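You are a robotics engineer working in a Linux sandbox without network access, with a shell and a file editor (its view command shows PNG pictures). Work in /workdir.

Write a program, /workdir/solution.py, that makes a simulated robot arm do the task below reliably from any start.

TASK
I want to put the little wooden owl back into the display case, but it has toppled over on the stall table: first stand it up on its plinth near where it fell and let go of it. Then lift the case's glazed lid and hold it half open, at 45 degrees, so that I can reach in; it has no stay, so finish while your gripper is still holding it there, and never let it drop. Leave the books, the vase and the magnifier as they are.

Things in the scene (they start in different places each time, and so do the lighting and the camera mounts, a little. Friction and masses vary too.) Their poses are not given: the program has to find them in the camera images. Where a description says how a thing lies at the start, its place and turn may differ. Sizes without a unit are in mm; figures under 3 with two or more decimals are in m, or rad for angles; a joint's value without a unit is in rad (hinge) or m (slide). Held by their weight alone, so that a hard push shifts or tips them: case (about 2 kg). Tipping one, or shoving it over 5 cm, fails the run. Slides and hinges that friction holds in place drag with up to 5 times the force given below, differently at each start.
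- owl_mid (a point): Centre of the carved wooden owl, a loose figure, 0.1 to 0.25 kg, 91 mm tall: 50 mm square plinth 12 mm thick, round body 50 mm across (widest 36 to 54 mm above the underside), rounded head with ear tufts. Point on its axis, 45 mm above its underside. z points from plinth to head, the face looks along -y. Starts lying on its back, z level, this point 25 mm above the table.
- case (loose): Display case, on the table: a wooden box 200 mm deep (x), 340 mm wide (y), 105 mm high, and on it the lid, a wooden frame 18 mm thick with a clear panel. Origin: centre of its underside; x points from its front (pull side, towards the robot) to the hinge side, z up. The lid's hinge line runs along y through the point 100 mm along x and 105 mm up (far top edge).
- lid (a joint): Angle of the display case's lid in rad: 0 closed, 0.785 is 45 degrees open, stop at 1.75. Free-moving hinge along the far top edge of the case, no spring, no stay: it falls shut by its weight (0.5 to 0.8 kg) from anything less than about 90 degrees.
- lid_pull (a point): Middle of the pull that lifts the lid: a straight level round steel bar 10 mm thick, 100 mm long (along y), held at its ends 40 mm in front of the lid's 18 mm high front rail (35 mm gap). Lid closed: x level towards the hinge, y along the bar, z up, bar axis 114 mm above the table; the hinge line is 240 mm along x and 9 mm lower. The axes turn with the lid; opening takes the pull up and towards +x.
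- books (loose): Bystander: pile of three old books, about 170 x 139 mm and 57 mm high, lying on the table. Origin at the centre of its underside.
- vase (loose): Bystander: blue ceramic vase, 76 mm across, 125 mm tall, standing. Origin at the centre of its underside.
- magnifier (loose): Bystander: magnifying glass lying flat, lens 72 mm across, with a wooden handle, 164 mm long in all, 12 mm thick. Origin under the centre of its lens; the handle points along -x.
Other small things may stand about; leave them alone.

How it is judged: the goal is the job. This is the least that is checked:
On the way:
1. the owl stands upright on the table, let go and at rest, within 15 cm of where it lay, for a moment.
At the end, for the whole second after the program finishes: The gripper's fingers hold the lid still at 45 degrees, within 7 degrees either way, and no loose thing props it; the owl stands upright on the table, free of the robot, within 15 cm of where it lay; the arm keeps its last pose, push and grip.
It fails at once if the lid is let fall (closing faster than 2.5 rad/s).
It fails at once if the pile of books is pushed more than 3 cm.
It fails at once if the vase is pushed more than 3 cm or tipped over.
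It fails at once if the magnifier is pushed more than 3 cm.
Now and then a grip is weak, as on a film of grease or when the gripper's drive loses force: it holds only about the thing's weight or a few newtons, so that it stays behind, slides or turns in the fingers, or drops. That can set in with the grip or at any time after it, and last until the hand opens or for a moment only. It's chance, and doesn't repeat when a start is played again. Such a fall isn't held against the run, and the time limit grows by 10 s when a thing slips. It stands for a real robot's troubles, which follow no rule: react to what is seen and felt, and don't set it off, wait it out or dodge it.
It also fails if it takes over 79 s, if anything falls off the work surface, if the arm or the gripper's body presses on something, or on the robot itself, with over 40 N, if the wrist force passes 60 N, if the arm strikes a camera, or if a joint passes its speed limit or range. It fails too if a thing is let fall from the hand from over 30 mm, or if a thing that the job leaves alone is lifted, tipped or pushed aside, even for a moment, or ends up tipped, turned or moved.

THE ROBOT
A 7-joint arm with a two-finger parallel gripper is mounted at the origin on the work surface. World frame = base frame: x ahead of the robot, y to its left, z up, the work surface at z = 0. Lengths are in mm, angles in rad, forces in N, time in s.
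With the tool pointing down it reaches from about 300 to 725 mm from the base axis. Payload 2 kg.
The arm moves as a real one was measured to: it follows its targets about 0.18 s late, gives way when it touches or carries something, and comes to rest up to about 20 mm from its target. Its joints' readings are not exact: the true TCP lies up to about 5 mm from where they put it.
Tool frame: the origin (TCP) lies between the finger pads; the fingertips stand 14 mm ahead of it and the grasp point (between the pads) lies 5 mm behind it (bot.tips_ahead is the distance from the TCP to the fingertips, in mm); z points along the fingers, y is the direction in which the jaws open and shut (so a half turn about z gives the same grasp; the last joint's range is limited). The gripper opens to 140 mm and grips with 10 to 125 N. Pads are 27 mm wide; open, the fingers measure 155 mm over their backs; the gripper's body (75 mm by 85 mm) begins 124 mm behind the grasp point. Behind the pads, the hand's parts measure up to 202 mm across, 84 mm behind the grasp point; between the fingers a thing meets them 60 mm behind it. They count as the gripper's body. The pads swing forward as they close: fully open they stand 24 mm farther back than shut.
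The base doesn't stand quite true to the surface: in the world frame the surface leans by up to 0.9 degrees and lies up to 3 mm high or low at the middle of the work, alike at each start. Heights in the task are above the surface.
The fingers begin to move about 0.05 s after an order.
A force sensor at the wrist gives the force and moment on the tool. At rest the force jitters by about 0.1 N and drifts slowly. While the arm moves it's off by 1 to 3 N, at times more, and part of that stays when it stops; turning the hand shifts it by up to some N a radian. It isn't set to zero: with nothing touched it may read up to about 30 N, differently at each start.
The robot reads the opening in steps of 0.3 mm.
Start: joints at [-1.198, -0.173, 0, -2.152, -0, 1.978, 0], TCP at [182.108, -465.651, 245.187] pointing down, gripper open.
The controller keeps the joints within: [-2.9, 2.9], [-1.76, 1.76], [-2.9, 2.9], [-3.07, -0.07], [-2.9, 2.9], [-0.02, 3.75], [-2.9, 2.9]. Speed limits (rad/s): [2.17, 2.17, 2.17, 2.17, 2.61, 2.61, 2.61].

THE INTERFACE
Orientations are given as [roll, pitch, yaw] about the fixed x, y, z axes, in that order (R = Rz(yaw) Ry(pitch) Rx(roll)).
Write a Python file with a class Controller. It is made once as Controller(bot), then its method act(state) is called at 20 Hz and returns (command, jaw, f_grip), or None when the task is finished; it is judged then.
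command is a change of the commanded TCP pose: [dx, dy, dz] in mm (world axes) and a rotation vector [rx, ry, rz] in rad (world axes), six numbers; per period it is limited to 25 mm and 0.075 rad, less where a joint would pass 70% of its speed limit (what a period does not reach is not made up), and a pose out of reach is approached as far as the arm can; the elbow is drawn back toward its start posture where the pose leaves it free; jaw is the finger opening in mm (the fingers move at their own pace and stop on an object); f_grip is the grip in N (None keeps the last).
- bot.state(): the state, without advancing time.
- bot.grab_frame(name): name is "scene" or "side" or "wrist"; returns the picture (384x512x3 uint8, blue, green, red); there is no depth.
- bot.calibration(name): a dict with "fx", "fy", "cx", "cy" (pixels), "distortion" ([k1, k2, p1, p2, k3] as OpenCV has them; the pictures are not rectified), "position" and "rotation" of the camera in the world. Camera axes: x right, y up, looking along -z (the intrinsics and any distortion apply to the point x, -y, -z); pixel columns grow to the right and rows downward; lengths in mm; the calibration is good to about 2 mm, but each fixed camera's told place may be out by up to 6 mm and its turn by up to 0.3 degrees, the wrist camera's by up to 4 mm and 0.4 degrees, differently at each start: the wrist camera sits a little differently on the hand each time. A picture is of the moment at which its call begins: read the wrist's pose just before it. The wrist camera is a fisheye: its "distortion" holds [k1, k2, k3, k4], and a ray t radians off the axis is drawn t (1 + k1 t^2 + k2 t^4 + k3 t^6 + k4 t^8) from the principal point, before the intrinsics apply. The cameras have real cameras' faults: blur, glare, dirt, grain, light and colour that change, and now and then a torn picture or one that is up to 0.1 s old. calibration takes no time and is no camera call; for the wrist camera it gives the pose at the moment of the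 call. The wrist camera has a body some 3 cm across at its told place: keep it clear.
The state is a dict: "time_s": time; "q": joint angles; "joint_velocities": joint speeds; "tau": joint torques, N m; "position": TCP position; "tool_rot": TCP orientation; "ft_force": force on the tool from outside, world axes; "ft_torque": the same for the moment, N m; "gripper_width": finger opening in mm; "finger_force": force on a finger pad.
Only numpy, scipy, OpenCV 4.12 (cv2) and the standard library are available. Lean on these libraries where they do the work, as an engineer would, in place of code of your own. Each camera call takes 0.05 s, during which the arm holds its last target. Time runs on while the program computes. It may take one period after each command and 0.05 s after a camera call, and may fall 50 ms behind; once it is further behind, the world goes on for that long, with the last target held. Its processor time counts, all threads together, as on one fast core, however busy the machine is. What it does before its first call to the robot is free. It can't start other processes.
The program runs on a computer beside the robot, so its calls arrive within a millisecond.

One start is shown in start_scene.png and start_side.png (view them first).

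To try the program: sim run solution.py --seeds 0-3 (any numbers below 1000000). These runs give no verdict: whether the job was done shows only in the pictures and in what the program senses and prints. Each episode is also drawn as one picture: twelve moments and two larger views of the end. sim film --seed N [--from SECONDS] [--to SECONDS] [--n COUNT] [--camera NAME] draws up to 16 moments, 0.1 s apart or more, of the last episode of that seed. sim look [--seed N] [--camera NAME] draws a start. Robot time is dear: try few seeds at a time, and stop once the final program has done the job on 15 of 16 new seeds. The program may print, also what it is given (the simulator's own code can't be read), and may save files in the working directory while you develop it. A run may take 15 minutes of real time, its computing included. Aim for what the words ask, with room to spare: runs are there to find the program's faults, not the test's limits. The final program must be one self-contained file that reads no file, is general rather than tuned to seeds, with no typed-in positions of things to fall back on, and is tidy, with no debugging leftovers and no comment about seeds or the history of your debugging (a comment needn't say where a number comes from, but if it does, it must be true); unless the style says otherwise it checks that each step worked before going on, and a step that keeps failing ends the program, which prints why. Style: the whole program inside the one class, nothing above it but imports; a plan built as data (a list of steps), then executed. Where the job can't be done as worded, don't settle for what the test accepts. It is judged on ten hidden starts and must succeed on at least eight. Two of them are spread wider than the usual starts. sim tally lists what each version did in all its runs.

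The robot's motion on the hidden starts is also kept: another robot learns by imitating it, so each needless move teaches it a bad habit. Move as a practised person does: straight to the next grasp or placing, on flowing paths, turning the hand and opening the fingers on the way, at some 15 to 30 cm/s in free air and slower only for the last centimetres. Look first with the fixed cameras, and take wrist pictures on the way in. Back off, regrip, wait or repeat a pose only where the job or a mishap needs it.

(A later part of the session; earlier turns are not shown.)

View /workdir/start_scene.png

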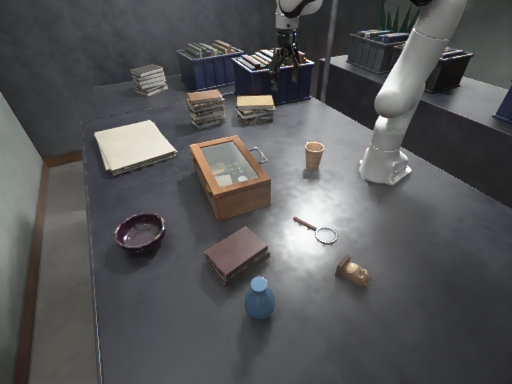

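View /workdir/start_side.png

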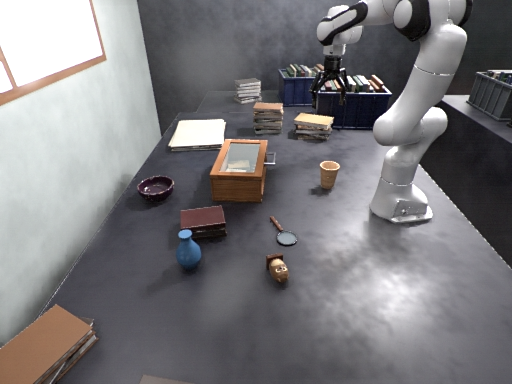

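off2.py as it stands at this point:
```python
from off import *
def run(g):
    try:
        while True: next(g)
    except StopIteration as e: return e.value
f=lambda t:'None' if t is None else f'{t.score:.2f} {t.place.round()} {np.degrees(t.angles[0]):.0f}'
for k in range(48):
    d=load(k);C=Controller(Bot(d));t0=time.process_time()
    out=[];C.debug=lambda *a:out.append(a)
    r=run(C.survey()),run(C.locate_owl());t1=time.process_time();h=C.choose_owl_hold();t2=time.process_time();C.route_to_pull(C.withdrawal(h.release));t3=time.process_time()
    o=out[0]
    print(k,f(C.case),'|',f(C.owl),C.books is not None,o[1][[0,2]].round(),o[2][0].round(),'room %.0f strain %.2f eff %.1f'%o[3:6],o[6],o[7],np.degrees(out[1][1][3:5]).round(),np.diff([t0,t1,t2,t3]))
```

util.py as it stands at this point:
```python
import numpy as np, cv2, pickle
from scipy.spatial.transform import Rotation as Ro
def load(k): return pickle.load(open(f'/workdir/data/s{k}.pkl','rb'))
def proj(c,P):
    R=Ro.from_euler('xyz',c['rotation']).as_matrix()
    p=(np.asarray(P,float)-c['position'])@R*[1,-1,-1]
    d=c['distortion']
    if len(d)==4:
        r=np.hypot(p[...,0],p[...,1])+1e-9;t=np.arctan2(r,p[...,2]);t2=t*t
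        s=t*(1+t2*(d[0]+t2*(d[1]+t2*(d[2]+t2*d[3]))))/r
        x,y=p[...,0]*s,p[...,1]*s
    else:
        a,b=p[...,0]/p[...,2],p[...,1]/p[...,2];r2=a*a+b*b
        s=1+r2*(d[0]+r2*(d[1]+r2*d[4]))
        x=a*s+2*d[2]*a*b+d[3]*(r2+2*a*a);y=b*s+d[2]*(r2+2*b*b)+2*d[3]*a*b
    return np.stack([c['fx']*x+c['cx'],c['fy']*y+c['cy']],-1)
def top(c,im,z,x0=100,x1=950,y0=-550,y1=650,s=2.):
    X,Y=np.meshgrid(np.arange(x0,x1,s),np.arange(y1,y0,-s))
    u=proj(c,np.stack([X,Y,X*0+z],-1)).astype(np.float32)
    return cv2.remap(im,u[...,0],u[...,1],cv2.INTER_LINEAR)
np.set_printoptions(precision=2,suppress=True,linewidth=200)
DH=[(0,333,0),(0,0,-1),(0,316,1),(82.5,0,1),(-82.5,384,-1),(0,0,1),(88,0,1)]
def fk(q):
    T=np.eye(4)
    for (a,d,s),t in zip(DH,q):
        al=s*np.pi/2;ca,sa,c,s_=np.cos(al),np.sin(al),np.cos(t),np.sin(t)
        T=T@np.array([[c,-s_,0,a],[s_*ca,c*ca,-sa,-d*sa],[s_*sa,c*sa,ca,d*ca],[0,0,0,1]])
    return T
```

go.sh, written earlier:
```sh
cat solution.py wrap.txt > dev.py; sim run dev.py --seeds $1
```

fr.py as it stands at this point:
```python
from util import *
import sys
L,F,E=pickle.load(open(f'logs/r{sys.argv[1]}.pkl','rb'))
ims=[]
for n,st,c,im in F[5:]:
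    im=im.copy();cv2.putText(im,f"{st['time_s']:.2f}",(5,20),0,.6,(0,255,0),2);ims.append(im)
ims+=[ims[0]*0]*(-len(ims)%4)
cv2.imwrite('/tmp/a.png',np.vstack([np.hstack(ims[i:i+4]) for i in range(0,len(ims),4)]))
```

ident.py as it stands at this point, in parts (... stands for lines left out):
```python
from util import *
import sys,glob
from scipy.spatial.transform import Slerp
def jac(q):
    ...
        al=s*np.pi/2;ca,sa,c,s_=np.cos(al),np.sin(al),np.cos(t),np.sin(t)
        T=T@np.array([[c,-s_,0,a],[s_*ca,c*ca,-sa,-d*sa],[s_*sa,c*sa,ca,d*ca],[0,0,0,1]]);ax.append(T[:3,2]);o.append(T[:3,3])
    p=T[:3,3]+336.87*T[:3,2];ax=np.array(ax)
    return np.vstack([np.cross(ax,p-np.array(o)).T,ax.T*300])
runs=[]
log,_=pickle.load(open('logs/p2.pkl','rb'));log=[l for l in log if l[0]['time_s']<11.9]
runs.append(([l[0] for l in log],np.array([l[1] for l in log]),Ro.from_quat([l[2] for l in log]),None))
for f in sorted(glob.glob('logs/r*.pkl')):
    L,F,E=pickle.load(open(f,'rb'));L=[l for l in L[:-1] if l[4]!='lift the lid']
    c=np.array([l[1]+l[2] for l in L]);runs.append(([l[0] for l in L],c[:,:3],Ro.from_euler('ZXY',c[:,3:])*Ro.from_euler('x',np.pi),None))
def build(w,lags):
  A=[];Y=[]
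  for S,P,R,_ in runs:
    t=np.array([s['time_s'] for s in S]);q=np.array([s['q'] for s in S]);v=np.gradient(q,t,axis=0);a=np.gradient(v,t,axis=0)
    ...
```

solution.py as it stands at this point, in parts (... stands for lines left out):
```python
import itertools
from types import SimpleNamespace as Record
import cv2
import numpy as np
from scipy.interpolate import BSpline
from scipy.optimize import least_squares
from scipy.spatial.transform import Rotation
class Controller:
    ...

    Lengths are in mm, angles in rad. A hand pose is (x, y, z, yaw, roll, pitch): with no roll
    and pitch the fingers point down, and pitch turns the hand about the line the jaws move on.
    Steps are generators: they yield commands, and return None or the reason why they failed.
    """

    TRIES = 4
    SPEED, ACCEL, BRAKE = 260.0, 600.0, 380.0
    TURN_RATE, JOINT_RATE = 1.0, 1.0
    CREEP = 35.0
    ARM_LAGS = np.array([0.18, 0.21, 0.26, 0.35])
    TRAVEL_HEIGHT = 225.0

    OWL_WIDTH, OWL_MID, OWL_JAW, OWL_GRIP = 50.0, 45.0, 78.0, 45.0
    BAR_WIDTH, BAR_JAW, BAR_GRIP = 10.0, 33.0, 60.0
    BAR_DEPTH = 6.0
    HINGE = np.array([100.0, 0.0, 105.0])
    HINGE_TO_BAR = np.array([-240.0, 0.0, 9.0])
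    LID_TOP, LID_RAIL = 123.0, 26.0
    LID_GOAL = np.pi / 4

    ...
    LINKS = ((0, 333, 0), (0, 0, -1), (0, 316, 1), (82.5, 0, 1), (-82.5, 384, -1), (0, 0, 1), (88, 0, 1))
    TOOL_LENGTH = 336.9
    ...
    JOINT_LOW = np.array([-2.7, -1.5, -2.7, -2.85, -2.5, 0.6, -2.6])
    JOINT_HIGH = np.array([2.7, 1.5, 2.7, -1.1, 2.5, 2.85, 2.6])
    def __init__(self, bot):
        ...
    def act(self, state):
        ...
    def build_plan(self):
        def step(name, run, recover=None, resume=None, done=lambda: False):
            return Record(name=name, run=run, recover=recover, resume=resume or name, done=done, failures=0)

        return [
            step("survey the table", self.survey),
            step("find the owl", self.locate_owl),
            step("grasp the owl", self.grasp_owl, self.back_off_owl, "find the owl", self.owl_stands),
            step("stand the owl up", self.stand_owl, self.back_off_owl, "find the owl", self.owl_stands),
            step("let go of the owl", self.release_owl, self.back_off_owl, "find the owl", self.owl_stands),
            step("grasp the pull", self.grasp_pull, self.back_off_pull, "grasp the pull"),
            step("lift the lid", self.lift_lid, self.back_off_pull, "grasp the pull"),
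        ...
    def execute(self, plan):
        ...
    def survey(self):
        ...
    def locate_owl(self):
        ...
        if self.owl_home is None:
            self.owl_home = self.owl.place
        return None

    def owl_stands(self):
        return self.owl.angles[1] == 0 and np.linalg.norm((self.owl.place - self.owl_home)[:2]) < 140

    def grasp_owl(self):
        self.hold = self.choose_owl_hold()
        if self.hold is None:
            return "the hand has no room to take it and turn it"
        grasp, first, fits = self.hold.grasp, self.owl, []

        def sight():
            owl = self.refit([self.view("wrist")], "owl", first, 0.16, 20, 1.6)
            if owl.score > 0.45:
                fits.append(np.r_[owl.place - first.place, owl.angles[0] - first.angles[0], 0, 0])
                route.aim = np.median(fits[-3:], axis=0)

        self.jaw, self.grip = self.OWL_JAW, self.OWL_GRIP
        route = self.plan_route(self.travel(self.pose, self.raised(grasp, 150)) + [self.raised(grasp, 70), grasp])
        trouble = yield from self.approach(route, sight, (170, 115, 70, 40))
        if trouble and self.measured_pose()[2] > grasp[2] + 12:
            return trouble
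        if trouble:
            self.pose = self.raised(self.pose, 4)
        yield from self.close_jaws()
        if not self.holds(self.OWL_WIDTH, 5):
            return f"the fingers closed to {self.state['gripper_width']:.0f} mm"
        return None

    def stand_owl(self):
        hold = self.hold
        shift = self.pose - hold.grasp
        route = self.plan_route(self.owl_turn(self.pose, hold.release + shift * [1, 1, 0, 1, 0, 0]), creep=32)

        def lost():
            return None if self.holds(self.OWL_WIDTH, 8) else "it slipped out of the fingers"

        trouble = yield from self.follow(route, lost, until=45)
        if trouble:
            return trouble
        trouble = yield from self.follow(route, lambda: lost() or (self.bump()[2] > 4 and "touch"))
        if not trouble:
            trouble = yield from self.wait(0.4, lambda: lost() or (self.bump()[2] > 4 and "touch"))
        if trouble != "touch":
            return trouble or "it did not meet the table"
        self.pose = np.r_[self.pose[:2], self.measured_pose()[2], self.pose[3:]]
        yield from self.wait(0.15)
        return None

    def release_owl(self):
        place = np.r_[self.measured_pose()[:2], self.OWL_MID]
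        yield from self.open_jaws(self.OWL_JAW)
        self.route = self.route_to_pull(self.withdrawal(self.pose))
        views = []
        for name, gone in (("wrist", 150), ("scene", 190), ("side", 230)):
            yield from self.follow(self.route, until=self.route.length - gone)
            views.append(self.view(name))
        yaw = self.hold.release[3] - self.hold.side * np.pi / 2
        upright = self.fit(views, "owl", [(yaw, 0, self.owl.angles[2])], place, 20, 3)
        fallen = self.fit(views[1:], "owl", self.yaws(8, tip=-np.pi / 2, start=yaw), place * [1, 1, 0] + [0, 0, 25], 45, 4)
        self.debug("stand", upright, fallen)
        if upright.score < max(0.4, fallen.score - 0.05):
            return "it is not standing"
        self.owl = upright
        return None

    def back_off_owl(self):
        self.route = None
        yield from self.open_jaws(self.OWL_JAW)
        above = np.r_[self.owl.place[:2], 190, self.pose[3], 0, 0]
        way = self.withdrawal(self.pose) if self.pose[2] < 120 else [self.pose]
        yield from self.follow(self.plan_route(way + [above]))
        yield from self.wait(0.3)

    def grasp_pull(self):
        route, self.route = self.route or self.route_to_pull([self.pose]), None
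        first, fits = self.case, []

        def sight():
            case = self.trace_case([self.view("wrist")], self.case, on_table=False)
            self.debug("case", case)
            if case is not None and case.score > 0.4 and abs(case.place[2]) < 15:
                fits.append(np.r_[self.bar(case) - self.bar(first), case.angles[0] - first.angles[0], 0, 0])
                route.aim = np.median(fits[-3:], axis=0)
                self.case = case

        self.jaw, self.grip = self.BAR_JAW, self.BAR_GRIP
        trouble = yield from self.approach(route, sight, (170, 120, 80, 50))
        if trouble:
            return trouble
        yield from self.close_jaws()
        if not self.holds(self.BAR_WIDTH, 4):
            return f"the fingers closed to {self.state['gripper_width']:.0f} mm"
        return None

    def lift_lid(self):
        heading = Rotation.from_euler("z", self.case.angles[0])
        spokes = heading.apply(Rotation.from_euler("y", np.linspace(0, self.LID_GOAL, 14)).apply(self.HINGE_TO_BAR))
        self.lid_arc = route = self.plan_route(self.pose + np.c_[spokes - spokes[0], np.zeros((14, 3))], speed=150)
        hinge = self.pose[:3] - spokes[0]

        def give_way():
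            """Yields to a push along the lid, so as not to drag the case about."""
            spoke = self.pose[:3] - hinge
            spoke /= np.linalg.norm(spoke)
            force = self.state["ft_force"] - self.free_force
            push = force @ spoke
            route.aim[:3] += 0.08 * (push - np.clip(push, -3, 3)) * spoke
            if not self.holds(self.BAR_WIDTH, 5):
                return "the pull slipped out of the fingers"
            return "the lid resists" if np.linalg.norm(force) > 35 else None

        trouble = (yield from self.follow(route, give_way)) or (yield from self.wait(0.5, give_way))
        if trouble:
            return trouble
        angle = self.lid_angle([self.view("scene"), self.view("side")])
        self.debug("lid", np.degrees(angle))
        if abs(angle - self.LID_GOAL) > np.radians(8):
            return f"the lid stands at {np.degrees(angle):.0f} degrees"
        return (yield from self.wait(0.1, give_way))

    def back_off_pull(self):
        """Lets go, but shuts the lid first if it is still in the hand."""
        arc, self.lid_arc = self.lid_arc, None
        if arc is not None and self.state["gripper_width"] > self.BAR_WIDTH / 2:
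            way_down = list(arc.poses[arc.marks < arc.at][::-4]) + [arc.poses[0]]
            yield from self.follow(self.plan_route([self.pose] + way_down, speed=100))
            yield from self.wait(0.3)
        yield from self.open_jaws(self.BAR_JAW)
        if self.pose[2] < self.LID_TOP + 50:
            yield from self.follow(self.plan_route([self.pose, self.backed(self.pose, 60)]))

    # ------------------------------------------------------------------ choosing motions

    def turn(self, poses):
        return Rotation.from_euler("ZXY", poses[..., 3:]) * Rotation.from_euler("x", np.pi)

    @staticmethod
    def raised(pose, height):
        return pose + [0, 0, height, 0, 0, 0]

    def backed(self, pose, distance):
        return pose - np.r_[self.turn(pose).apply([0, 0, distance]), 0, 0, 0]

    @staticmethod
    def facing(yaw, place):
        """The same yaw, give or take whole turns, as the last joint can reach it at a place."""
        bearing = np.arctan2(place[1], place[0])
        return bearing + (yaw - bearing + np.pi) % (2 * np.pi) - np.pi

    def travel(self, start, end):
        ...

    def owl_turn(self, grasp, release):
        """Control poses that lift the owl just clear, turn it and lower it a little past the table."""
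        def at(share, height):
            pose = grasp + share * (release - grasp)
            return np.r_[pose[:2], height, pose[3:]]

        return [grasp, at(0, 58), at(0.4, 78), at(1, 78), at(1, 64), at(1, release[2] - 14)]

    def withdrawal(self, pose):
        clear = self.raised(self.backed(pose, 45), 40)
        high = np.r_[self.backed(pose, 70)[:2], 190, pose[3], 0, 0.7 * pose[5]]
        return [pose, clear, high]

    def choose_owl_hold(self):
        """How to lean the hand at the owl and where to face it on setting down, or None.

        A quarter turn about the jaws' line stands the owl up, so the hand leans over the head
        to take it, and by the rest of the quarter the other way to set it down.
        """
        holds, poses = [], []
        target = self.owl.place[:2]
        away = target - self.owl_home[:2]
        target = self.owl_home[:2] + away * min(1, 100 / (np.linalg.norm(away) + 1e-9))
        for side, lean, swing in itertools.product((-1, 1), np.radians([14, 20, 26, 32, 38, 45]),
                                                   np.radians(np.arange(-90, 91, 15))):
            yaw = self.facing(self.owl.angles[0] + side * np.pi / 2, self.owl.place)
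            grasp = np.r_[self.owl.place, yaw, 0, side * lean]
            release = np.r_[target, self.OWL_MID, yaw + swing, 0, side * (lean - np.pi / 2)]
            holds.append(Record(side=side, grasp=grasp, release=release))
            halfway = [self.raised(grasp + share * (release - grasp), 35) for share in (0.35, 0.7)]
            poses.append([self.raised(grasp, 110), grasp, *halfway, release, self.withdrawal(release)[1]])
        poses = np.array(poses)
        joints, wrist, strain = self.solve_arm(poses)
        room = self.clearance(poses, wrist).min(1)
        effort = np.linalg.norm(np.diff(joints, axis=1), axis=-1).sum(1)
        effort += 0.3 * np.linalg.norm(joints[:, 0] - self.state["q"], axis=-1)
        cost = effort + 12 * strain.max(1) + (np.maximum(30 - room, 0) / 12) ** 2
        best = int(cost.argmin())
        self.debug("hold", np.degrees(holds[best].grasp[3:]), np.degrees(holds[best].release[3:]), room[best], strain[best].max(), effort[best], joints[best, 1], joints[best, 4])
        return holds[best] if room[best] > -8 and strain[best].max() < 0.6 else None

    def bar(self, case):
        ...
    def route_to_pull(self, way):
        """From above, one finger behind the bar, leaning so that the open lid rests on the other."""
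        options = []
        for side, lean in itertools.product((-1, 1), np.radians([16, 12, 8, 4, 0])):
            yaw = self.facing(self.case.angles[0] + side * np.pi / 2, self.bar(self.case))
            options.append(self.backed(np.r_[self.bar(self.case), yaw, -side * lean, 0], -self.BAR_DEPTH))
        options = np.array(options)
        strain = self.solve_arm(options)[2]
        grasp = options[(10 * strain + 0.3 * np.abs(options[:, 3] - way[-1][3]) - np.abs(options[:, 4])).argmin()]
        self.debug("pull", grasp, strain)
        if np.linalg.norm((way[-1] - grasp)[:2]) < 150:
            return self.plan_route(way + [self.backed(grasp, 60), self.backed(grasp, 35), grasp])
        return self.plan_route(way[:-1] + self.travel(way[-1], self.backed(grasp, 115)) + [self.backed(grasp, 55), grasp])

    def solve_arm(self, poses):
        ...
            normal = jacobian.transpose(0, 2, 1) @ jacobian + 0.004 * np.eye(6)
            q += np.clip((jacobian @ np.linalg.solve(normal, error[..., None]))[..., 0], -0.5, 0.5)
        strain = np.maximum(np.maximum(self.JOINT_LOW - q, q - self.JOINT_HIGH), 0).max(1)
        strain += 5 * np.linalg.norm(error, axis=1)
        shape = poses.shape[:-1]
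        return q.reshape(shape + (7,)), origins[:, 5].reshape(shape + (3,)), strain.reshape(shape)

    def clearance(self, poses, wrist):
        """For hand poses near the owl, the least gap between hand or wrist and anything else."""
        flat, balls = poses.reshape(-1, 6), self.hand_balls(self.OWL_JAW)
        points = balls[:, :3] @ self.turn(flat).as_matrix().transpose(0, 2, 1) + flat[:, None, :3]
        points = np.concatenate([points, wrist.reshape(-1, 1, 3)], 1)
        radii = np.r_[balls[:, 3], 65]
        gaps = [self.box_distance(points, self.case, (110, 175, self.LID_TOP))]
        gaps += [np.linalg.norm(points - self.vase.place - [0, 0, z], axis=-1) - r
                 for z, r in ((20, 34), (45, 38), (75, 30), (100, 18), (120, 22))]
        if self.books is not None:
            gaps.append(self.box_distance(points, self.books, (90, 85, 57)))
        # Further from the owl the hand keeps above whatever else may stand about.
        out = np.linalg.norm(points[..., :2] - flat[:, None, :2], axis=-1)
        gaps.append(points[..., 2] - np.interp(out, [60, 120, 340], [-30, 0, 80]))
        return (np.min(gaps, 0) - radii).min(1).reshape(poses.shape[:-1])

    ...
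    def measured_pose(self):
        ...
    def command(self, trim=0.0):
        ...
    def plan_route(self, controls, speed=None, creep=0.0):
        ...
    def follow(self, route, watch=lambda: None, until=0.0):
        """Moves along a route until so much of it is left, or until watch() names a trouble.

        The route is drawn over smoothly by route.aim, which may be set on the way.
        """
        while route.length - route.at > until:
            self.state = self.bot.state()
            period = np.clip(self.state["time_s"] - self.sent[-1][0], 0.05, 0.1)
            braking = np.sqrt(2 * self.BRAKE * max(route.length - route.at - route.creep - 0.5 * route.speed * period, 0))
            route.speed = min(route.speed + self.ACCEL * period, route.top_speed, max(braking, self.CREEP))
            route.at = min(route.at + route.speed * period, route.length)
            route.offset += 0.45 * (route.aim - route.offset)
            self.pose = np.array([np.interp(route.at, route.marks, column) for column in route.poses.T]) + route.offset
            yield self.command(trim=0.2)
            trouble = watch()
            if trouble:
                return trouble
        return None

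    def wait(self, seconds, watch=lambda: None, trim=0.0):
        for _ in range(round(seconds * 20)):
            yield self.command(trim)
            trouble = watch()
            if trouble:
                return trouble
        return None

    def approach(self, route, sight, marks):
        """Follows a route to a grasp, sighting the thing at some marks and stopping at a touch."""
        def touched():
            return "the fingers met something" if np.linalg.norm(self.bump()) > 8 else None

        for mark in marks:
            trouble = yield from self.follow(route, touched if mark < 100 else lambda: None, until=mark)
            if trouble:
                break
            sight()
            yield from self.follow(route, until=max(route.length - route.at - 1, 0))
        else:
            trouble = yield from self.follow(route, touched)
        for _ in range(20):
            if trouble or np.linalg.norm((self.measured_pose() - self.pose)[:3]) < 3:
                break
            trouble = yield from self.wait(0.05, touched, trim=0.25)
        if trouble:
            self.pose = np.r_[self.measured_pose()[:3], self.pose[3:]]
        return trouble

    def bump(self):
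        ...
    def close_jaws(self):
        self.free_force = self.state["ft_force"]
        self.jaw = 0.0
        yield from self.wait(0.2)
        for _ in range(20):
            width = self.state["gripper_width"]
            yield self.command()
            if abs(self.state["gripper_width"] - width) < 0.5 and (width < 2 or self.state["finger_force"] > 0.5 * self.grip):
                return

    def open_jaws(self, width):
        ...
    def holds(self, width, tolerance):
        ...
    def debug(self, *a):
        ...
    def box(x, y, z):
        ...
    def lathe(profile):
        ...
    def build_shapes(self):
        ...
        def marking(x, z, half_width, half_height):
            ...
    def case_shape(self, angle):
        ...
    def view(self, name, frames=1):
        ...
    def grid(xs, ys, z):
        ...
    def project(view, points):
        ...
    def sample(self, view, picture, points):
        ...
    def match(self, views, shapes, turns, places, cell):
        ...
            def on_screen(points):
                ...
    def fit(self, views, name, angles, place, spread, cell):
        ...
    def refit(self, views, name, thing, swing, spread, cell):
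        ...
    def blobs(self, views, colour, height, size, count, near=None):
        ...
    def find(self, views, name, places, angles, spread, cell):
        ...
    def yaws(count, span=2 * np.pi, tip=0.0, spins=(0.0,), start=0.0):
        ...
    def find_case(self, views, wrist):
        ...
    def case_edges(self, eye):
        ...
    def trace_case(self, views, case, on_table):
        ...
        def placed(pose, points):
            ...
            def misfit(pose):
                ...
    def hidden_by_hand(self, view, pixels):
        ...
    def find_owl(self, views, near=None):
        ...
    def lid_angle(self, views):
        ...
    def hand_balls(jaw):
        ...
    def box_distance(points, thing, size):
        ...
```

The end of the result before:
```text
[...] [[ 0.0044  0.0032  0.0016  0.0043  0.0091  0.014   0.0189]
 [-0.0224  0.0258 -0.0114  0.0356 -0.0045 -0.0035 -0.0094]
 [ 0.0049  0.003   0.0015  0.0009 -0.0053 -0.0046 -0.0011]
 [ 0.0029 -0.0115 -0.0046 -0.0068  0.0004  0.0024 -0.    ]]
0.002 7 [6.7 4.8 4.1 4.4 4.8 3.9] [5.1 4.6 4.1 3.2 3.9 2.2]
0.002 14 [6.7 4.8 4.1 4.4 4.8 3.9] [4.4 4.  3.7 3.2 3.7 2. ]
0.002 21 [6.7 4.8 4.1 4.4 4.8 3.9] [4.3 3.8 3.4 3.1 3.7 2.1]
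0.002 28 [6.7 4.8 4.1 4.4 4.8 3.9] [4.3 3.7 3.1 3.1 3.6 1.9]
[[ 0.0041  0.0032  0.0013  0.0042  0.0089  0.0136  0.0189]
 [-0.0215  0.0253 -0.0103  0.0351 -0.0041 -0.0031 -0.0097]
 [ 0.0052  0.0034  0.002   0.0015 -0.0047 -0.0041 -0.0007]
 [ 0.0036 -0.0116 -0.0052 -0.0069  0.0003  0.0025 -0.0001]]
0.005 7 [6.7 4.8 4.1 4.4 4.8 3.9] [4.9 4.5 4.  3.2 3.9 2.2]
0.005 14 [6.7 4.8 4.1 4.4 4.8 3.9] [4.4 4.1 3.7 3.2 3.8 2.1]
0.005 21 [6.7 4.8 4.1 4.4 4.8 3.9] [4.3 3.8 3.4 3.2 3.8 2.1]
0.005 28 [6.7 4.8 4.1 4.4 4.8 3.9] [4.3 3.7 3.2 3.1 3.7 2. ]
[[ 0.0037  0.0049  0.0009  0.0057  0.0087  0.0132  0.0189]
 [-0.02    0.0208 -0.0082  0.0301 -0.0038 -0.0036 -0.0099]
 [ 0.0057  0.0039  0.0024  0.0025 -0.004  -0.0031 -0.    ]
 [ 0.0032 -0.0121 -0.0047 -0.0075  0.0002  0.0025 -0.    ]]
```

```bash
cd /workdir; cat > ident2.py <<'E'
exec(open('ident.py').read().split('def build')[0])
from scipy.optimize import least_squares
def qcmd(S,P,R):
    t=np.array([s['time_s'] for s in S]);q=np.array([s['q'] for s in S]);out=[]
    for i in range(len(t)):
        x=np.array([np.interp(t[i]+.24,t,q[:,j]) for j in range(7)])
        for _ in range(4):
            T=fk(x);e=np.r_[P[i]-T[:3,3]-336.87*T[:3,2],300*(R[i]*Ro.from_matrix(T[:3,:3]).inv()).as_rotvec()]
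            J=jac(x);J[:,2]=0;x+=np.linalg.pinv(J)@e
        out.append(x)
    return t,q,np.array(out)
D=[qcmd(*r[:3]) for r in runs]
im=np.full((1400,1900,3),255,np.uint8)
t,q,c=D[1]
for j in range(7):
    ex=np.mean([np.interp(t-l,t,c[:,j]) for l in (.18,.21,.26,.35)],0);v=np.gradient(q[:,j],t)
    for y,col in (((ex-q[:,j])*3000,(0,0,255)),(v*90,(255,0,0)),(0*t,(0,0,0))):
        cv2.polylines(im,[np.c_[t*130,100+200*j-y].astype(np.int32)],False,col,1)
cv2.imwrite('/tmp/a.png',im)
E
python3 ident2.py
```

View /tmp/a.png

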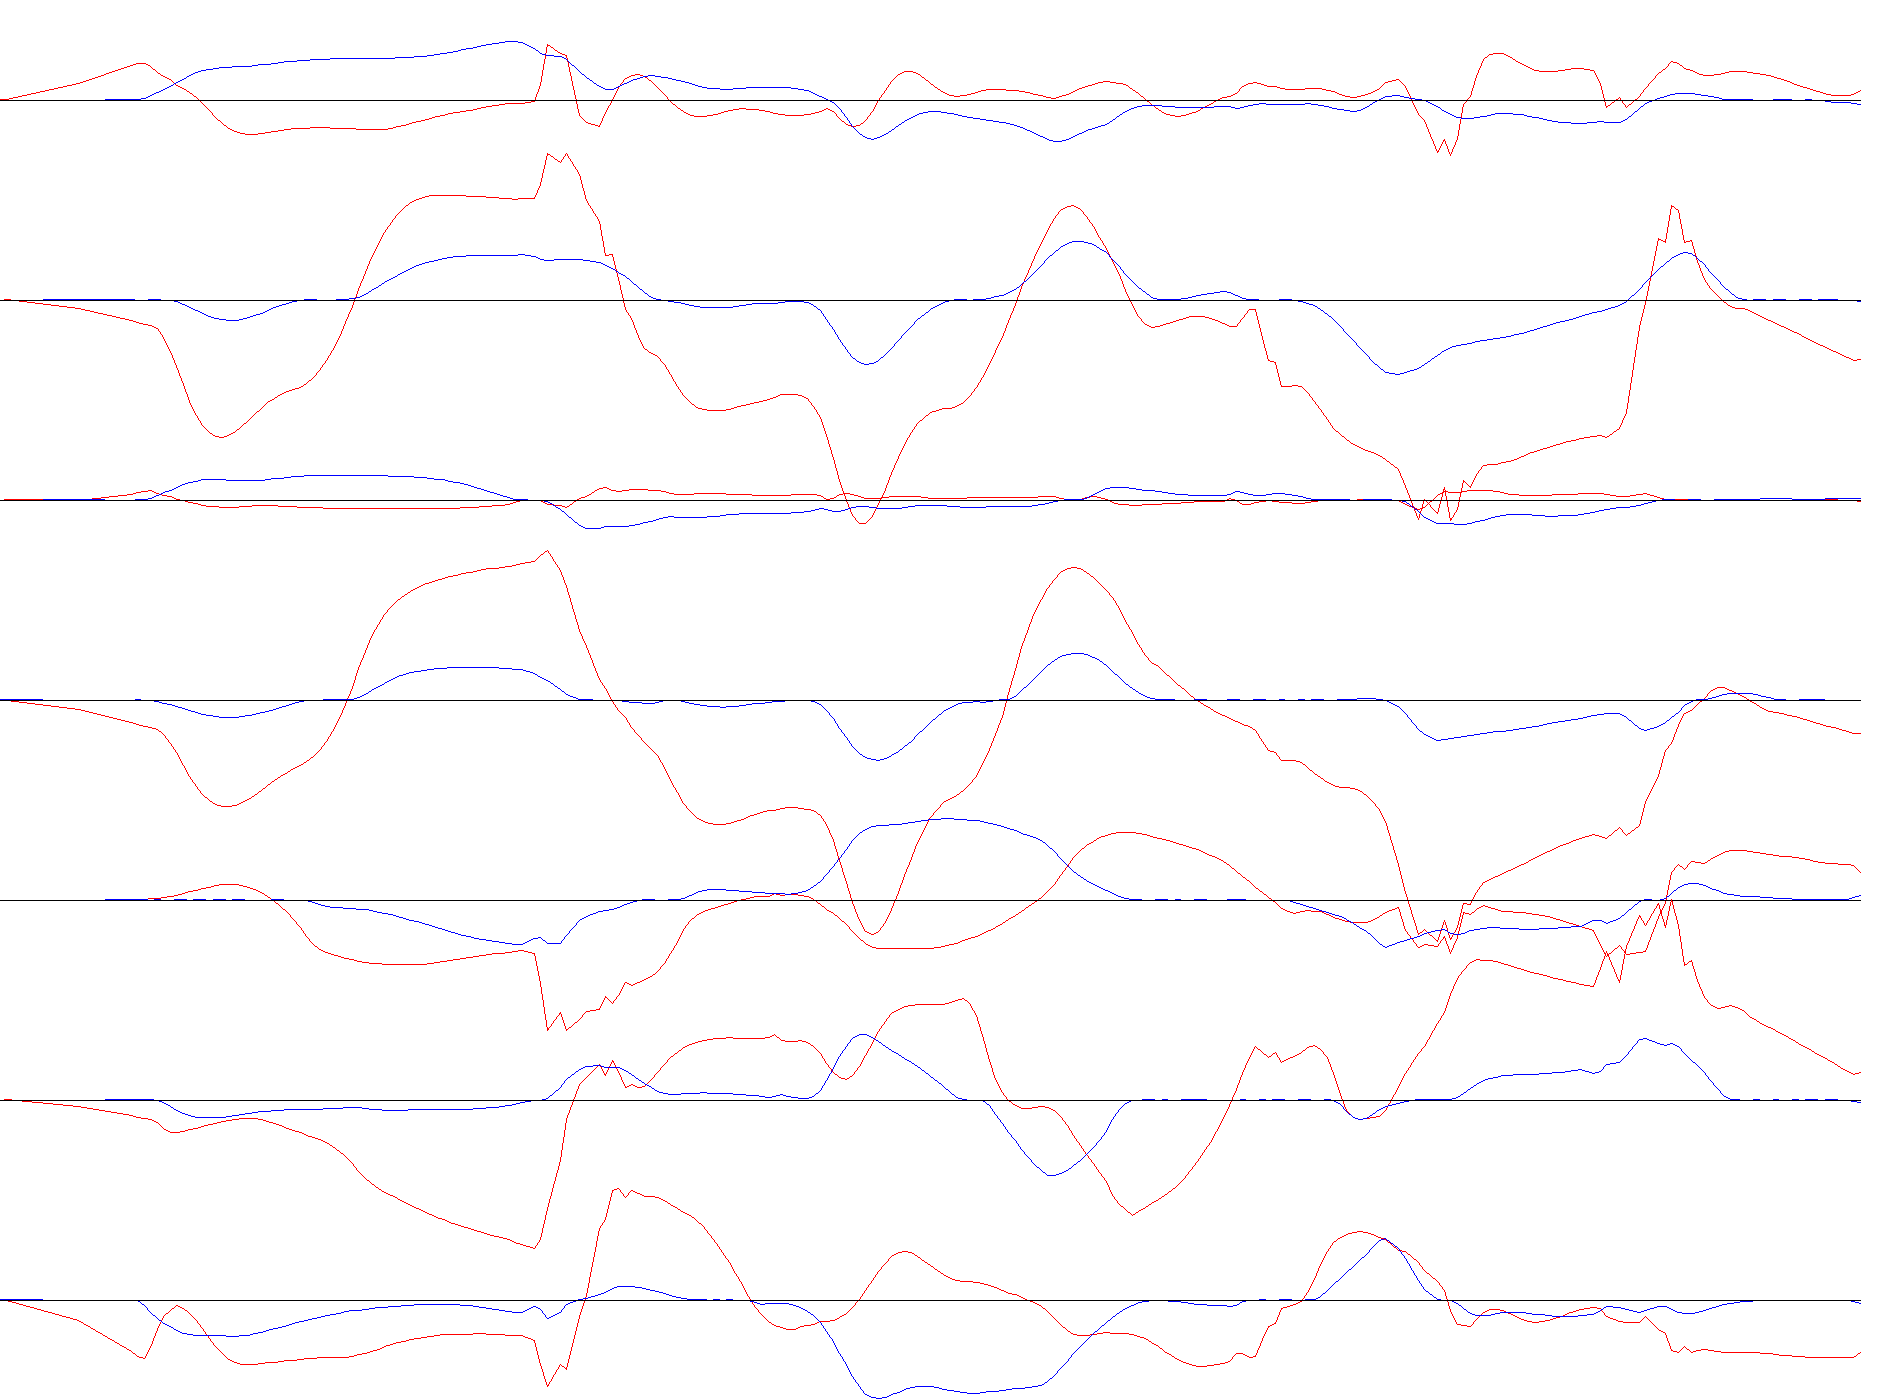

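```bash
cd /workdir; cat > ident3.py <<'E'
exec(open('ident.py').read().split('def build')[0])
from scipy.optimize import least_squares
np.set_printoptions(precision=3)
data=[]
for S,P,R,_ in runs:
    t=np.array([s['time_s'] for s in S]);q=np.array([s['q'] for s in S]);v=np.gradient(q,t,axis=0);a=np.gradient(v,t,axis=0)
    # camera calls delay the order
    ts=t+np.clip(np.r_[np.diff(t),.05]-.05,0,1)
    h=np.zeros_like(q)
    for i in range(1,len(t)): h[i]=np.clip(h[i-1]+(q[i]-q[i-1])/.001,-1,1)
    J=np.array([jac(x) for x in q]);J[:,:3]/=1000;J[:,3:]/=300
    Rm=Ro.from_euler('xyz',[s['tool_rot'] for s in S]);pm=np.array([s['position'] for s in S])
    ok=np.convolve(np.r_[np.diff(t),.05]>.06,np.ones(9),'same')==0
    data.append((t,P,Slerp(t,R),Rm,pm,J,v,a,h,ok))
def res(x,show=False):
    Kq=np.array([40,30,50,25,35,25,10.])*np.exp(x[:7]);kx,kr,dx,dr=np.exp(x[7:11])*[400,15,37,2];Dq=x[11:18];f=x[18:25];M=x[25:32];delay=x[32];off=x[33];out=[]
    for t,P,sl,Rm,pm,J,v,a,h,ok in data:
        tt=np.clip(t-delay,t[0],t[-1]);e=np.c_[np.array([np.interp(tt,t,P[:,k]) for k in range(3)]).T-pm,300*(sl(tt)*Rm.inv()).as_rotvec()]
        Jf=J.copy();r=-Rm.apply([0,0,off]);Jf[:,:3]+=np.cross(J[:,3:],r[:,:,None],axis=1)
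        JT=Jf.transpose(0,2,1);K=JT*np.r_[[kx]*3,[kr]*3]@Jf+np.diag(Kq);D=JT*np.r_[[dx]*3,[dr]*3]@Jf+np.diag(Dq)
        tau=(D@v[...,None])[...,0]+f*h+M*a+x[34:41]
        p=(J@np.linalg.solve(K,tau[...,None]))[...,0]*np.r_[[1000]*3,[300]*3]
        out.append((e-p)[ok])
    out=np.vstack(out)
    if show: print(out.std(0));return
    return np.r_[out.ravel(),x[:11]*10]
x0=np.r_[np.zeros(11),4,6,5,5,3,2,1,[.4]*7,[.1]*7,.08,.23,np.zeros(7)]
res(x0,1);r=least_squares(res,x0,max_nfev=30,x_scale=np.r_[np.ones(32),.02,.1,np.ones(7)]);res(r.x,1);x=r.x
print('Kq',np.array([40,30,50,25,35,25,10.])*np.exp(x[:7]),np.exp(x[7:11])*[400,15,37,2],'\nD',x[11:18],'\nf',x[18:25],'\nM',x[25:32],x[32:34],x[34:])
E
python3 ident3.py
```

```text
[4.304 7.68  5.368 6.198 4.006 4.782]
[2.409 2.249 2.413 2.762 2.207 1.064]
Kq [22.837 29.854 82.438 34.333 42.68  29.573 11.052] [1095.735   18.411   16.653    0.644] 
D [-2.696  8.632 21.464  4.953  0.223  0.288  0.02 ] 
f [ 0.823  1.468 -1.579  1.426  0.559  0.803  0.5  ] 
M [ 0.686  1.03   2.548 -0.896 -0.409 -0.333 -0.115] [0.217 0.305] [ 0.265 -3.196 -0.14   0.748  0.093  0.302  0.048]
```

```bash
cd /workdir; python3 - <<'E'
s=open('solution.py').read()
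def rep(a,b,new):
    global s
    i=s.index(a);j=s.index(b,i);s=s[:i]+new+s[j:]
s=s.replace("SPEED, ACCEL, BRAKE = 260.0, 600.0, 380.0","SPEED, ACCEL, BRAKE = 250.0, 500.0, 260.0")
s=s.replace("CREEP = 35.0","CREEP = 50.0").replace("TURN_RATE, JOINT_RATE = 1.0, 1.0","TURN_RATE, JOINT_RATE = 1.0, 0.9")
s=s.replace("OWL_WIDTH, OWL_MID, OWL_JAW, OWL_GRIP = 50.0, 45.0, 78.0, 45.0","OWL_WIDTH, OWL_MID, OWL_GRIP = 50.0, 45.0, 50.0\n    OWL_JAW, OWL_JAW_TIGHT = 78.0, 68.0")
s=s.replace("BAR_WIDTH, BAR_JAW, BAR_GRIP = 10.0, 33.0, 60.0","BAR_WIDTH, BAR_JAW, BAR_GRIP = 10.0, 33.0, 50.0")
rep("    def grasp_owl","    def back_off_owl",'''    def grasp_owl(self):
        self.hold = self.choose_owl_hold()
        if self.hold is None:
            return "the hand has no room to take it and turn it"
        grasp, first, fits = self.hold.grasp, self.owl, []

        def sight():
            owl = self.refit([self.view("wrist")], "owl", first, 0.16, 20, 1.6)
            if owl.score > 0.45:
                fits.append(np.r_[owl.place - first.place, owl.angles[0] - first.angles[0], 0, 0])
                route.aim = np.median(fits[-3:], axis=0)

        way = self.travel(self.pose, self.raised(grasp, 150))
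        route = self.plan_route(way + [self.raised(grasp, 60), grasp], creep=15)
        yield self.command()
        self.jaw, self.grip = self.hold.jaw, self.OWL_GRIP
        trouble = yield from self.approach(route, sight, (140, 100, 65, 40))
        if trouble and self.pose[2] > grasp[2] + 12:
            return trouble
        if trouble:
            self.pose = self.raised(self.pose, 4)
        yield from self.close_jaws()
        if not self.holds(self.OWL_WIDTH, 6):
            return f"the fingers closed to {self.state['gripper_width']:.0f} mm"
        return None

    def stand_owl(self):
        hold = self.hold
        release = hold.release + (self.pose - hold.grasp) * [1, 1, 0, 1, 0, 0]
        route = self.plan_route(self.owl_turn(self.pose, release), creep=40)

        def lost():
            return None if self.holds(self.OWL_WIDTH, 9) else "it slipped out of the fingers"

        def landed():
            low = self.state["position"][2] < self.OWL_MID + 14
            return lost() or (self.bump()[2] > (4 if low else 9) and "landed")

        trouble = yield from self.follow(route, lost, until=55)
        if trouble:
            return trouble
        self.debug("inhand", self.owl_in_hand([self.view("wrist")]))
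        trouble = (yield from self.follow(route, landed)) or (yield from self.wait(0.5, landed))
        if trouble != "landed":
            return trouble or "it did not meet the table"
        self.pose = np.r_[self.pose[:2], self.state["position"][2] - 2, self.pose[3:]]
        yield from self.wait(0.1)
        return None

    def owl_in_hand(self, views):
        """By how much the owl in the fingers will lean once the hand has its commanded pitch."""
        hand, side = self.measured_pose(), self.hold.side
        yaw = hand[3] - side * np.pi / 2
        tips = np.radians(np.arange(-105, 76, 7.5))
        steps = np.linspace(-24, 24, 25)
        plane = Rotation.from_euler("ZX", [hand[3], np.pi / 2]).as_matrix()
        turns = Rotation.from_euler("ZXZ", [(yaw, tip, self.owl.angles[2]) for tip in tips])
        places = hand[:3] + self.grid(steps, steps, 0) @ plane.T
        score, best, place = self.match(views, [self.shapes["owl"]] * len(tips), turns, places, 2)
        return Record(score=score, place=place - hand[:3], angles=np.r_[0, tips[best] + side * (hand[5] - self.pose[5]), 0])

    def release_owl(self):
        place = np.r_[self.state["position"][:2], 0]
        yield from self.open_jaws(self.hold.jaw)
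        self.route = self.route_to_pull(self.withdrawal(self.pose))
        views = []
        for name, gone in (("wrist", 130), ("scene", 180), ("side", 230)):
            yield from self.follow(self.route, until=self.route.length - gone)
            views.append(self.view(name))
        yaw = self.pose[3] - self.hold.side * np.pi / 2
        yaws = [(yaw + turn, 0, self.owl.angles[2]) for turn in (-0.3, 0, 0.3)]
        upright = self.fit(views, "owl", yaws, place + [0, 0, self.OWL_MID], 24, 3)
        fallen = self.fit(views, "owl", self.yaws(8, tip=-np.pi / 2, start=yaw), place + [0, 0, 25], 60, 3)
        if upright.score < max(0.4, fallen.score):
            return "it is not standing"
        self.owl = upright
        return None

''')
s=s.replace("yield from self.open_jaws(self.OWL_JAW)\n        above","yield from self.open_jaws(self.OWL_JAW if self.hold is None else self.hold.jaw)\n        above")
s=s.replace('''            self.debug("case", case)
''','').replace('''        self.debug("lid", np.degrees(angle))
''','').replace('''        self.debug("pull", grasp, strain)
''','')
s=s.replace('''                fits.append(np.r_[self.bar(case) - self.bar(first), case.angles[0] - first.angles[0], 0, 0])
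''','''                # A stale picture misjudges the distance along the way in, so that counts for little.
                shift = self.bar(case) - self.bar(first)
                inward = self.turn(route.poses[-1]).apply([0, 0, 1])
                shift -= inward * (shift @ inward - np.clip(shift @ inward, -4, 4))
                fits.append(np.r_[shift, case.angles[0] - first.angles[0], 0, 0])
''').replace("abs(case.place[2]) < 15","abs(case.place[2]) < 25").replace("(170, 120, 80, 50)","(150, 110, 80, 55)")
s=s.replace("if not self.holds(self.BAR_WIDTH, 4):","if not self.holds(self.BAR_WIDTH, 6):").replace("if not self.holds(self.BAR_WIDTH, 5):","if not self.holds(self.BAR_WIDTH, 6):")
s=s.replace('''self.state["gripper_width"] > self.BAR_WIDTH / 2''','''self.holds(self.BAR_WIDTH, 6)''')
s=s.replace("(yield from self.wait(0.5, give_way))","(yield from self.settle(route, give_way, 3, 0.7))")
s=s.replace("at(1, release[2] - 14)]","at(1, release[2] - 22)]").replace("at(0.4, 78), at(1, 78), at(1, 64)","at(0.4, 76), at(1, 76), at(1, 56)")
rep('''        holds, poses = [], []''','''    def bar(''','''        roomy = self.best_owl_hold(self.OWL_JAW, (0.0,))
        hold = roomy if roomy.room > 16 else self.best_owl_hold(self.OWL_JAW_TIGHT, (-0.14, 0.0, 0.14))
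        return hold if hold.room > -8 and hold.strain < 0.6 else None

    def best_owl_hold(self, jaw, rolls):
        holds, poses = [], []
        for side, roll, lean, swing in itertools.product((-1, 1), rolls, np.radians([14, 20, 26, 32, 38, 45]),
                                                         np.radians(np.arange(-90, 91, 15))):
            yaw = self.facing(self.owl.angles[0] + side * np.pi / 2, self.owl.place)
            grasp = self.raised(np.r_[self.owl.place, yaw, roll, side * lean], 20 * abs(roll))
            release = np.r_[self.owl_home[:2], self.OWL_MID, yaw + swing, 0, side * (lean - np.pi / 2)]
            holds.append(Record(side=side, jaw=jaw, grasp=grasp, release=release))
            halfway = [self.raised(grasp + share * (release - grasp), 35) for share in (0.35, 0.7)]
            poses.append([self.raised(grasp, 110), self.raised(grasp, 45), grasp, *halfway, release, release])
        poses = np.array(poses)
        poses[:, -1] = self.withdrawal(poses[:, -1])[1]
        joints, wrist, strain = self.solve_arm(poses)
        room, strain = self.clearance(poses, wrist, jaw).min(1), strain.max(1)
        effort = np.linalg.norm(np.diff(joints, axis=1), axis=-1).sum(1)
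        effort += 0.2 * np.linalg.norm(joints[:, 0] - self.state["q"], axis=-1)
        effort += 0.1 * np.abs(poses[:, 0, 3] - self.pose[3]) + 4 * np.abs(poses[:, 0, 4])
        best = int((effort + 12 * strain + (np.maximum(30 - room, 0) / 10) ** 2).argmin())
        return Record(**vars(holds[best]), room=room[best], strain=strain[best])

''')
rep("    def backed","    @staticmethod\n    def facing",'''    def backed(self, pose, distance):
        shift = self.turn(pose).apply([0, 0, distance])
        return pose - np.concatenate([shift, 0 * shift], -1)

''')
rep("    def withdrawal","    def choose_owl_hold",'''    def withdrawal(self, pose):
        """Control poses that draw the open fingers back and up from the owl."""
        high = self.backed(pose, 70) * [1, 1, 0, 1, 0, 0.7]
        return [pose, self.raised(self.backed(pose, 45), 40), self.raised(high, 190)]

''')
s=s.replace("def clearance(self, poses, wrist):","def clearance(self, poses, wrist, jaw):").replace("self.hand_balls(self.OWL_JAW)","self.hand_balls(jaw)")
s=s.replace("self.backed(grasp, 35), grasp])","self.backed(grasp, 35), grasp], creep=25)")
s=s.replace("self.backed(grasp, 115)) + [self.backed(grasp, 55), grasp])","self.backed(grasp, 130)) + [self.backed(grasp, 55), grasp], creep=25)")
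rep("            route.offset += 0.45","    def wait(",'''            yield self.track(route)
            trouble = watch()
            if trouble:
                return trouble
        return None

    def track(self, route):
        route.offset += 0.45 * (route.aim - route.offset)
        self.pose = np.array([np.interp(route.at, route.marks, column) for column in route.poses.T]) + route.offset
        return self.command(trim=0.3)

    def settle(self, route, watch, tolerance, patience):
        """Lets the lagging arm reach the end of a route."""
        for _ in range(round(patience * 20)):
            if np.linalg.norm(self.state["position"] - self.pose[:3]) < tolerance:
                break
            yield self.track(route)
            trouble = watch()
            if trouble:
                return trouble
        return None

''')
s=s.replace("watch=lambda: None, trim=0.0):\n        for _ in range(round(seconds * 20)):\n            yield self.command(trim)","watch=lambda: None):\n        for _ in range(round(seconds * 20)):\n            yield self.command()")
rep("        for _ in range(20):\n            if trouble or","        if trouble:\n            self.pose = np.r_[self.measured",'''        trouble = trouble or (yield from self.settle(route, touched, 5.5, 0.7))
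''')
s=s.replace("yield from self.wait(0.2)\n        for _ in range(20)","yield from self.wait(0.1)\n        for _ in range(20)")
open('solution.py','w').write(s)
w=open('wrap.txt').read().replace("def debug(s,*a): pass","def debug(s,*a): s.note(*a)");open('wrap.txt','w').write(w)
s=open('off2.py').read()
s=s[:s.index("    o=out[0]")]+"    if h.jaw<70 or h.strain>.02 or k<6: print(k,np.degrees(h.grasp[3:]).round(),np.degrees(h.release[3]).round(),h.jaw,round(h.room),round(h.strain,2),np.diff([t0,t1,t2,t3]))\n"
open('off2.py','w').write(s)
E
python3 off2.py; rm logs/r*; sh go.sh 100-103
cat > err.py <<'E'
from util import *
import glob,os,sys
for f in sorted(glob.glob('logs/r*.pkl'),key=os.path.getmtime)[-int(sys.argv[1]):]:
    L,F,E=pickle.load(open(f,'rb'));print(f)
    for name in('grasp the owl','grasp the pull'):
        l=[x for x in L if x[4]==name];g=l[-1][1];R=(Ro.from_euler('ZXY',g[3:])*Ro.from_euler('x',np.pi))
        lat=[(x[3][2]-g[2],R.inv().apply(x[3][:3]-g[:3])[1]) for x in l];a=np.array([x for x in lat if x[0]<45]);
        print('  ',name,'lateral',a[::2,1].round(0),'low %.1f'%a[:,0].min())
    l=[x for x in L if x[4]=='stand the owl up'];print('   touch z %.1f'%l[-1][3][2], 'lid err',(L[-1][3]-L[-1][1])[:3].round(1),'widths',l[0][0]['gripper_width'],l[-1][0]['gripper_width'],L[-1][0]['gripper_width'])
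E
python3 err.py 4
```

```text
0 [-59.   0. -26.] -59.0 78.0 40 0.0 [0.56 0.05 0.01]
1 [-94.   0. -26.] -64.0 78.0 27 0.0 [0.56 0.05 0.01]
2 [-82.   0. -38.] -67.0 78.0 41 0.0 [0.56 0.05 0.01]
3 [-76.   0. -20.] -136.0 78.0 19 0.07 [0.56 0.05 0.01]
4 [-86.   0. -32.] -71.0 78.0 41 0.0 [0.56 0.05 0.01]
5 [100.   0.  38.] 130.0 78.0 41 0.0 [0.56 0.05 0.01]
18 [-102.    8.  -20.] -117.0 68.0 17 0.04 [0.56 0.2  0.01]
26 [-49.   0. -45.] -94.0 68.0 11 0.0 [0.56 0.2  0.01]
27 [-53.   8. -38.] -68.0 68.0 16 0.0 [0.57 0.19 0.01]
47 [-68.   8. -26.] -82.0 68.0 17 0.0 [0.56 0.19 0.01]
seed 100: ran (17.29 s, 0.64 s of it while the program computed)
  peaks (forces smoothed over 0.04 s; joint_speed as a share of its limit): {'wrist_N': 7.27, 'joint_speed': 0.68}
  printed:
    0.05 case [0.71 [ 612.1 -168.1    0. ] [-11.3   0.    0. ]] [ 474.85 -140.65  114.  ]
    0.58 owl 2 [0.87 [482. 283.  25.] [ 37. -90.   0.]]
    0.58 hold [-53.   0. -32.] [-68.   0.  58.] 30.96 78.00
    4.43 owl 1 [0.89 [489.2 279.   25. ] [ 34.7 -90.    0. ]]
    4.58 owl 1 [0.88 [490. 279.  25.] [ 34.7 -90.    0. ]]
    4.78 owl 1 [0.85 [490. 279.  25.] [ 34.7 -90.    0. ]]
    4.93 owl 1 [0.82 [490.  278.2  25. ] [ 37. -90.   0.]]
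    8.63 inhand [0.77 [ 2.1 -5.6 14. ] [ 0.  -1.6  0. ]]
    10.93 check [0.81 [484.6 270.2  45. ] [13.1  0.   0. ]]
    10.93 check [0.67 [480.1 274.7  25. ] [328.1 -90.    0. ]]
    11.93 case [0.31 [ 619.5 -170.1   -1.8] [-12.6   0.    0. ]] [ 482.92 -139.57  112.23]
    12.13 case [0.52 [ 619.6 -171.     2.2] [-12.   0.   0.]] [ 482.71 -141.83  116.19]
    12.28 case [0.58 [ 622.5 -169.6   -3.2] [-12.1   0.    0. ]] [ 485.61 -140.29  110.76]
    12.43 case [0.62 [ 624.1 -168.7   -3.6] [-11.6   0.    0. ]] [ 486.97 -140.47  110.37]
    15.58 lid 45.00
    The owl stands and the lid is held half open.
    tag 896247 [(0.0, 'survey'), (0.1, 'find'), (0.6, 'grasp'), (6.2, 'stand'), (9.6, 'let'), (10.9, 'grasp'), (13.7, 'lift')]
seed 101: ran (18.13 s, 0.83 s of it while the program computed)
  peaks (forces smoothed over 0.04 s; joint_speed as a share of its limit): {'wrist_N': 7.61, 'joint_speed': 0.68}
  printed:
    0.05 case [0.75 [ 610.8 -125.4    0. ] [18.4  0.   0. ]] [ 477.93 -169.53  114.  ]
    0.60 owl 2 [0.83 [523.5 325.   25. ] [ 14.5 -90.    0. ]]
    0.60 hold [-76.   8. -32.] [-76.   0.  58.] 21.73 68.00
    4.92 owl 1 [0.90 [529.9 321.8  25. ] [ 12.2 -90.    0. ]]
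    5.08 owl 1 [0.90 [529.9 320.2  25. ] [ 12.2 -90.    0. ]]
    5.28 owl 1 [0.86 [527.5 326.6  25. ] [ 12.2 -90.    0. ]]
    5.47 owl 1 [0.88 [529.9 320.2  25. ] [ 12.2 -90.    0. ]]
    9.03 inhand [0.75 [ 0.8 -3.9 14. ] [ 0.  -2.3  0. ]]
    11.38 check [0.70 [528.5 316.8  45. ] [13.2  0.   0. ]]
    11.38 check [0.57 [524.  306.3  25. ] [193.2 -90.    0. ]]
    12.72 case [0.31 [ 612.9 -126.6    3.9] [20.  0.  0.]] [ 481.38 -174.47  117.92]
    12.93 case [0.46 [ 610.3 -126.8    5. ] [19.3  0.   0. ]] [ 478.24 -173.13  118.97]
    13.07 case [0.57 [ 615.4 -124.1    0.4] [19.4  0.   0. ]] [ 483.32 -170.58  114.4 ]
    13.22 case [0.56 [ 618.1 -121.2   -2.1] [20.4  0.   0. ]] [ 486.93 -170.11  111.88]
    16.43 lid 45.00
    The owl stands and the lid is held half open.
    tag 896944 [(0.0, 'survey'), (0.1, 'find'), (0.6, 'grasp'), (6.5, 'stand'), (10.1, 'let'), (11.4, 'grasp'), (14.5, 'lift')]
seed 102: ran (18.27 s, 0.68 s of it while the program computed)
  peaks (forces smoothed over 0.04 s; joint_speed as a share of its limit): {'wrist_N': 6.93, 'joint_speed': 0.59}
  printed:
    0.05 case [0.66 [ 554.5 -184.2    0. ] [-3.  0.  0.]] [ 414.74 -176.81  114.  ]
    0.60 owl 2 [0.81 [460.  305.5  25. ] [ 33. -90.   0.]]
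    0.60 hold [-57.   0. -26.] [-57.   0.  64.] 37.15 78.00
    4.51 owl 1 [0.89 [464.8 319.9  25. ] [ 35.3 -90.    0. ]]
    4.66 owl 1 [0.88 [464.8 307.9  25. ] [ 35.3 -90.    0. ]]
    4.86 owl 1 [0.87 [460.  318.3  25. ] [ 33. -90.   0.]]
    5.06 owl 1 [0.86 [463.2 309.5  25. ] [ 35.3 -90.    0. ]]
    8.66 inhand [0.78 [-11.6  16.3 -18. ] [ 0.  72.9  0. ]]
    11.11 check [0.84 [460.3 315.   45. ] [29.2  0.   0. ]]
    11.11 check [0.64 [457.3 310.5  25. ] [344.2 -90.    0. ]]
    12.51 case [0.35 [ 557.5 -208.2    4.6] [-4.1  0.   0. ]] [ 417.82 -198.12  118.59]
    12.66 case [0.48 [ 567.8 -181.    -4.9] [-2.5  0.   0. ]] [ 427.97 -174.85  109.13]
    12.81 case [0.58 [ 571.2 -179.7   -7.7] [-1.5  0.   0. ]] [ 431.21 -176.16  106.31]
    13.01 case [0.57 [ 573.2 -177.8   -8.4] [-0.7  0.   0. ]] [ 433.2  -176.14  105.55]
    16.56 lid 45.00
    The owl stands and the lid is held half open.
    tag 895234 [(0.0, 'survey'), (0.1, 'find'), (0.6, 'grasp'), (6.2, 'stand'), (9.8, 'let'), (11.1, 'grasp'), (14.3, 'lift')]
seed 103: ran (18.82 s, 0.67 s of it while the program computed)
  peaks (forces smoothed over 0.04 s; joint_speed as a share of its limit): {'wrist_N': 7.45, 'joint_speed': 0.53}
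  printed:
    0.05 case [0.85 [ 600.2 -166.     0. ] [17.8  0.   0. ]] [ 466.93 -208.83  114.  ]
    0.60 owl 2 [0.80 [420. 375.  25.] [ 30.5 -90.    0. ]]
    0.60 hold [-59.   0. -20.] [-59.   0.  70.] 28.74 78.00
    4.76 owl 1 [0.87 [432.  373.4  25. ] [ 32.8 -90.    0. ]]
    4.91 owl 1 [0.87 [432.  372.6  25. ] [ 32.8 -90.    0. ]]
    5.11 owl 1 [0.87 [431.2 373.4  25. ] [ 32.8 -90.    0. ]]
    5.26 owl 1 [0.87 [430.4 374.2  25. ] [ 32.8 -90.    0. ]]
    8.66 inhand [0.78 [  9.8 -15.1  24. ] [ 0.  80.9  0. ]]
    11.26 check [0.79 [428.  375.6  45. ] [30.8  0.   0. ]]
    11.26 check [0.66 [416.  363.6  25. ] [165.8 -90.    0. ]]
    12.96 case [0.33 [ 607.  -164.8    2.8] [18.4  0.   0. ]] [ 474.12 -208.95  116.79]
    13.16 case [0.49 [ 607.  -164.9    2.2] [18.2  0.   0. ]] [ 474.05 -208.68  116.23]
    13.31 case [0.56 [ 612.8 -178.7   -5.8] [17.9  0.   0. ]] [ 479.63 -221.86  108.16]
    13.46 case [0.55 [ 614.3 -159.9   -4.3] [18.3  0.   0. ]] [ 481.37 -203.91  109.73]
    17.11 lid 45.00
    The owl stands and the lid is held half open.
    tag 864382 [(0.0, 'survey'), (0.1, 'find'), (0.6, 'grasp'), (6.3, 'stand'), (9.9, 'let'), (11.3, 'grasp'), (14.8, 'lift')]
seed 100 drawn, picture: /workdir/pics/film_54_100.png
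seed 101 drawn, picture: /workdir/pics/film_54_101.png
seed 102 drawn, picture: /workdir/pics/film_54_102.png
seed 103 drawn, picture: /workdir/pics/film_54_103.png
4 run
logs/r896247.pkl
   grasp the owl lateral [ 8.  5.  3.  0. -1. -2. -2. -2. -2. -1.] low 0.1
   grasp the pull lateral [ 8.  8.  7.  5.  3.  0. -1. -3. -4. -1.] low 0.9
   touch z 42.2 lid err [-1.4 -0.8  1.5] widths 47.428000000000004 47.428000000000004 7.1000000000000005
logs/r864382.pkl
   grasp the owl lateral [ 4.  2. -1. -4. -5. -5. -5. -4. -4. -4.] low -0.2
   grasp the pull lateral [11.  9.  6.  3.  1. -0. -1. -2. -1. -1.  0.] low -1.0
   touch z 37.4 lid err [-3.4  1.2  0.6] widths 47.428000000000004 47.428000000000004 7.1000000000000005
logs/r896944.pkl
   grasp the owl lateral [ -1.  -5.  -7.  -9. -10.  -9.  -5.  -1.   3.   3.] low 1.2
   grasp the pull lateral [ 5.  3.  2.  1.  1. -0. -1. -2. -3. -1.] low 0.4
   touch z 39.2 lid err [-1.7 -1.   0.6] widths 46.86000000000001 46.86000000000001 7.1000000000000005
logs/r895234.pkl
   grasp the owl lateral [ 3.  4.  3. -0. -5. -8. -8. -7. -5. -3. -2.] low -0.0
   grasp the pull lateral [13. 11.  8.  3.  0. -1. -2. -3. -2.  1.] low -0.3
   touch z 41.6 lid err [-3.   1.   2.4] widths 47.144000000000005 47.144000000000005 7.1000000000000005
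```

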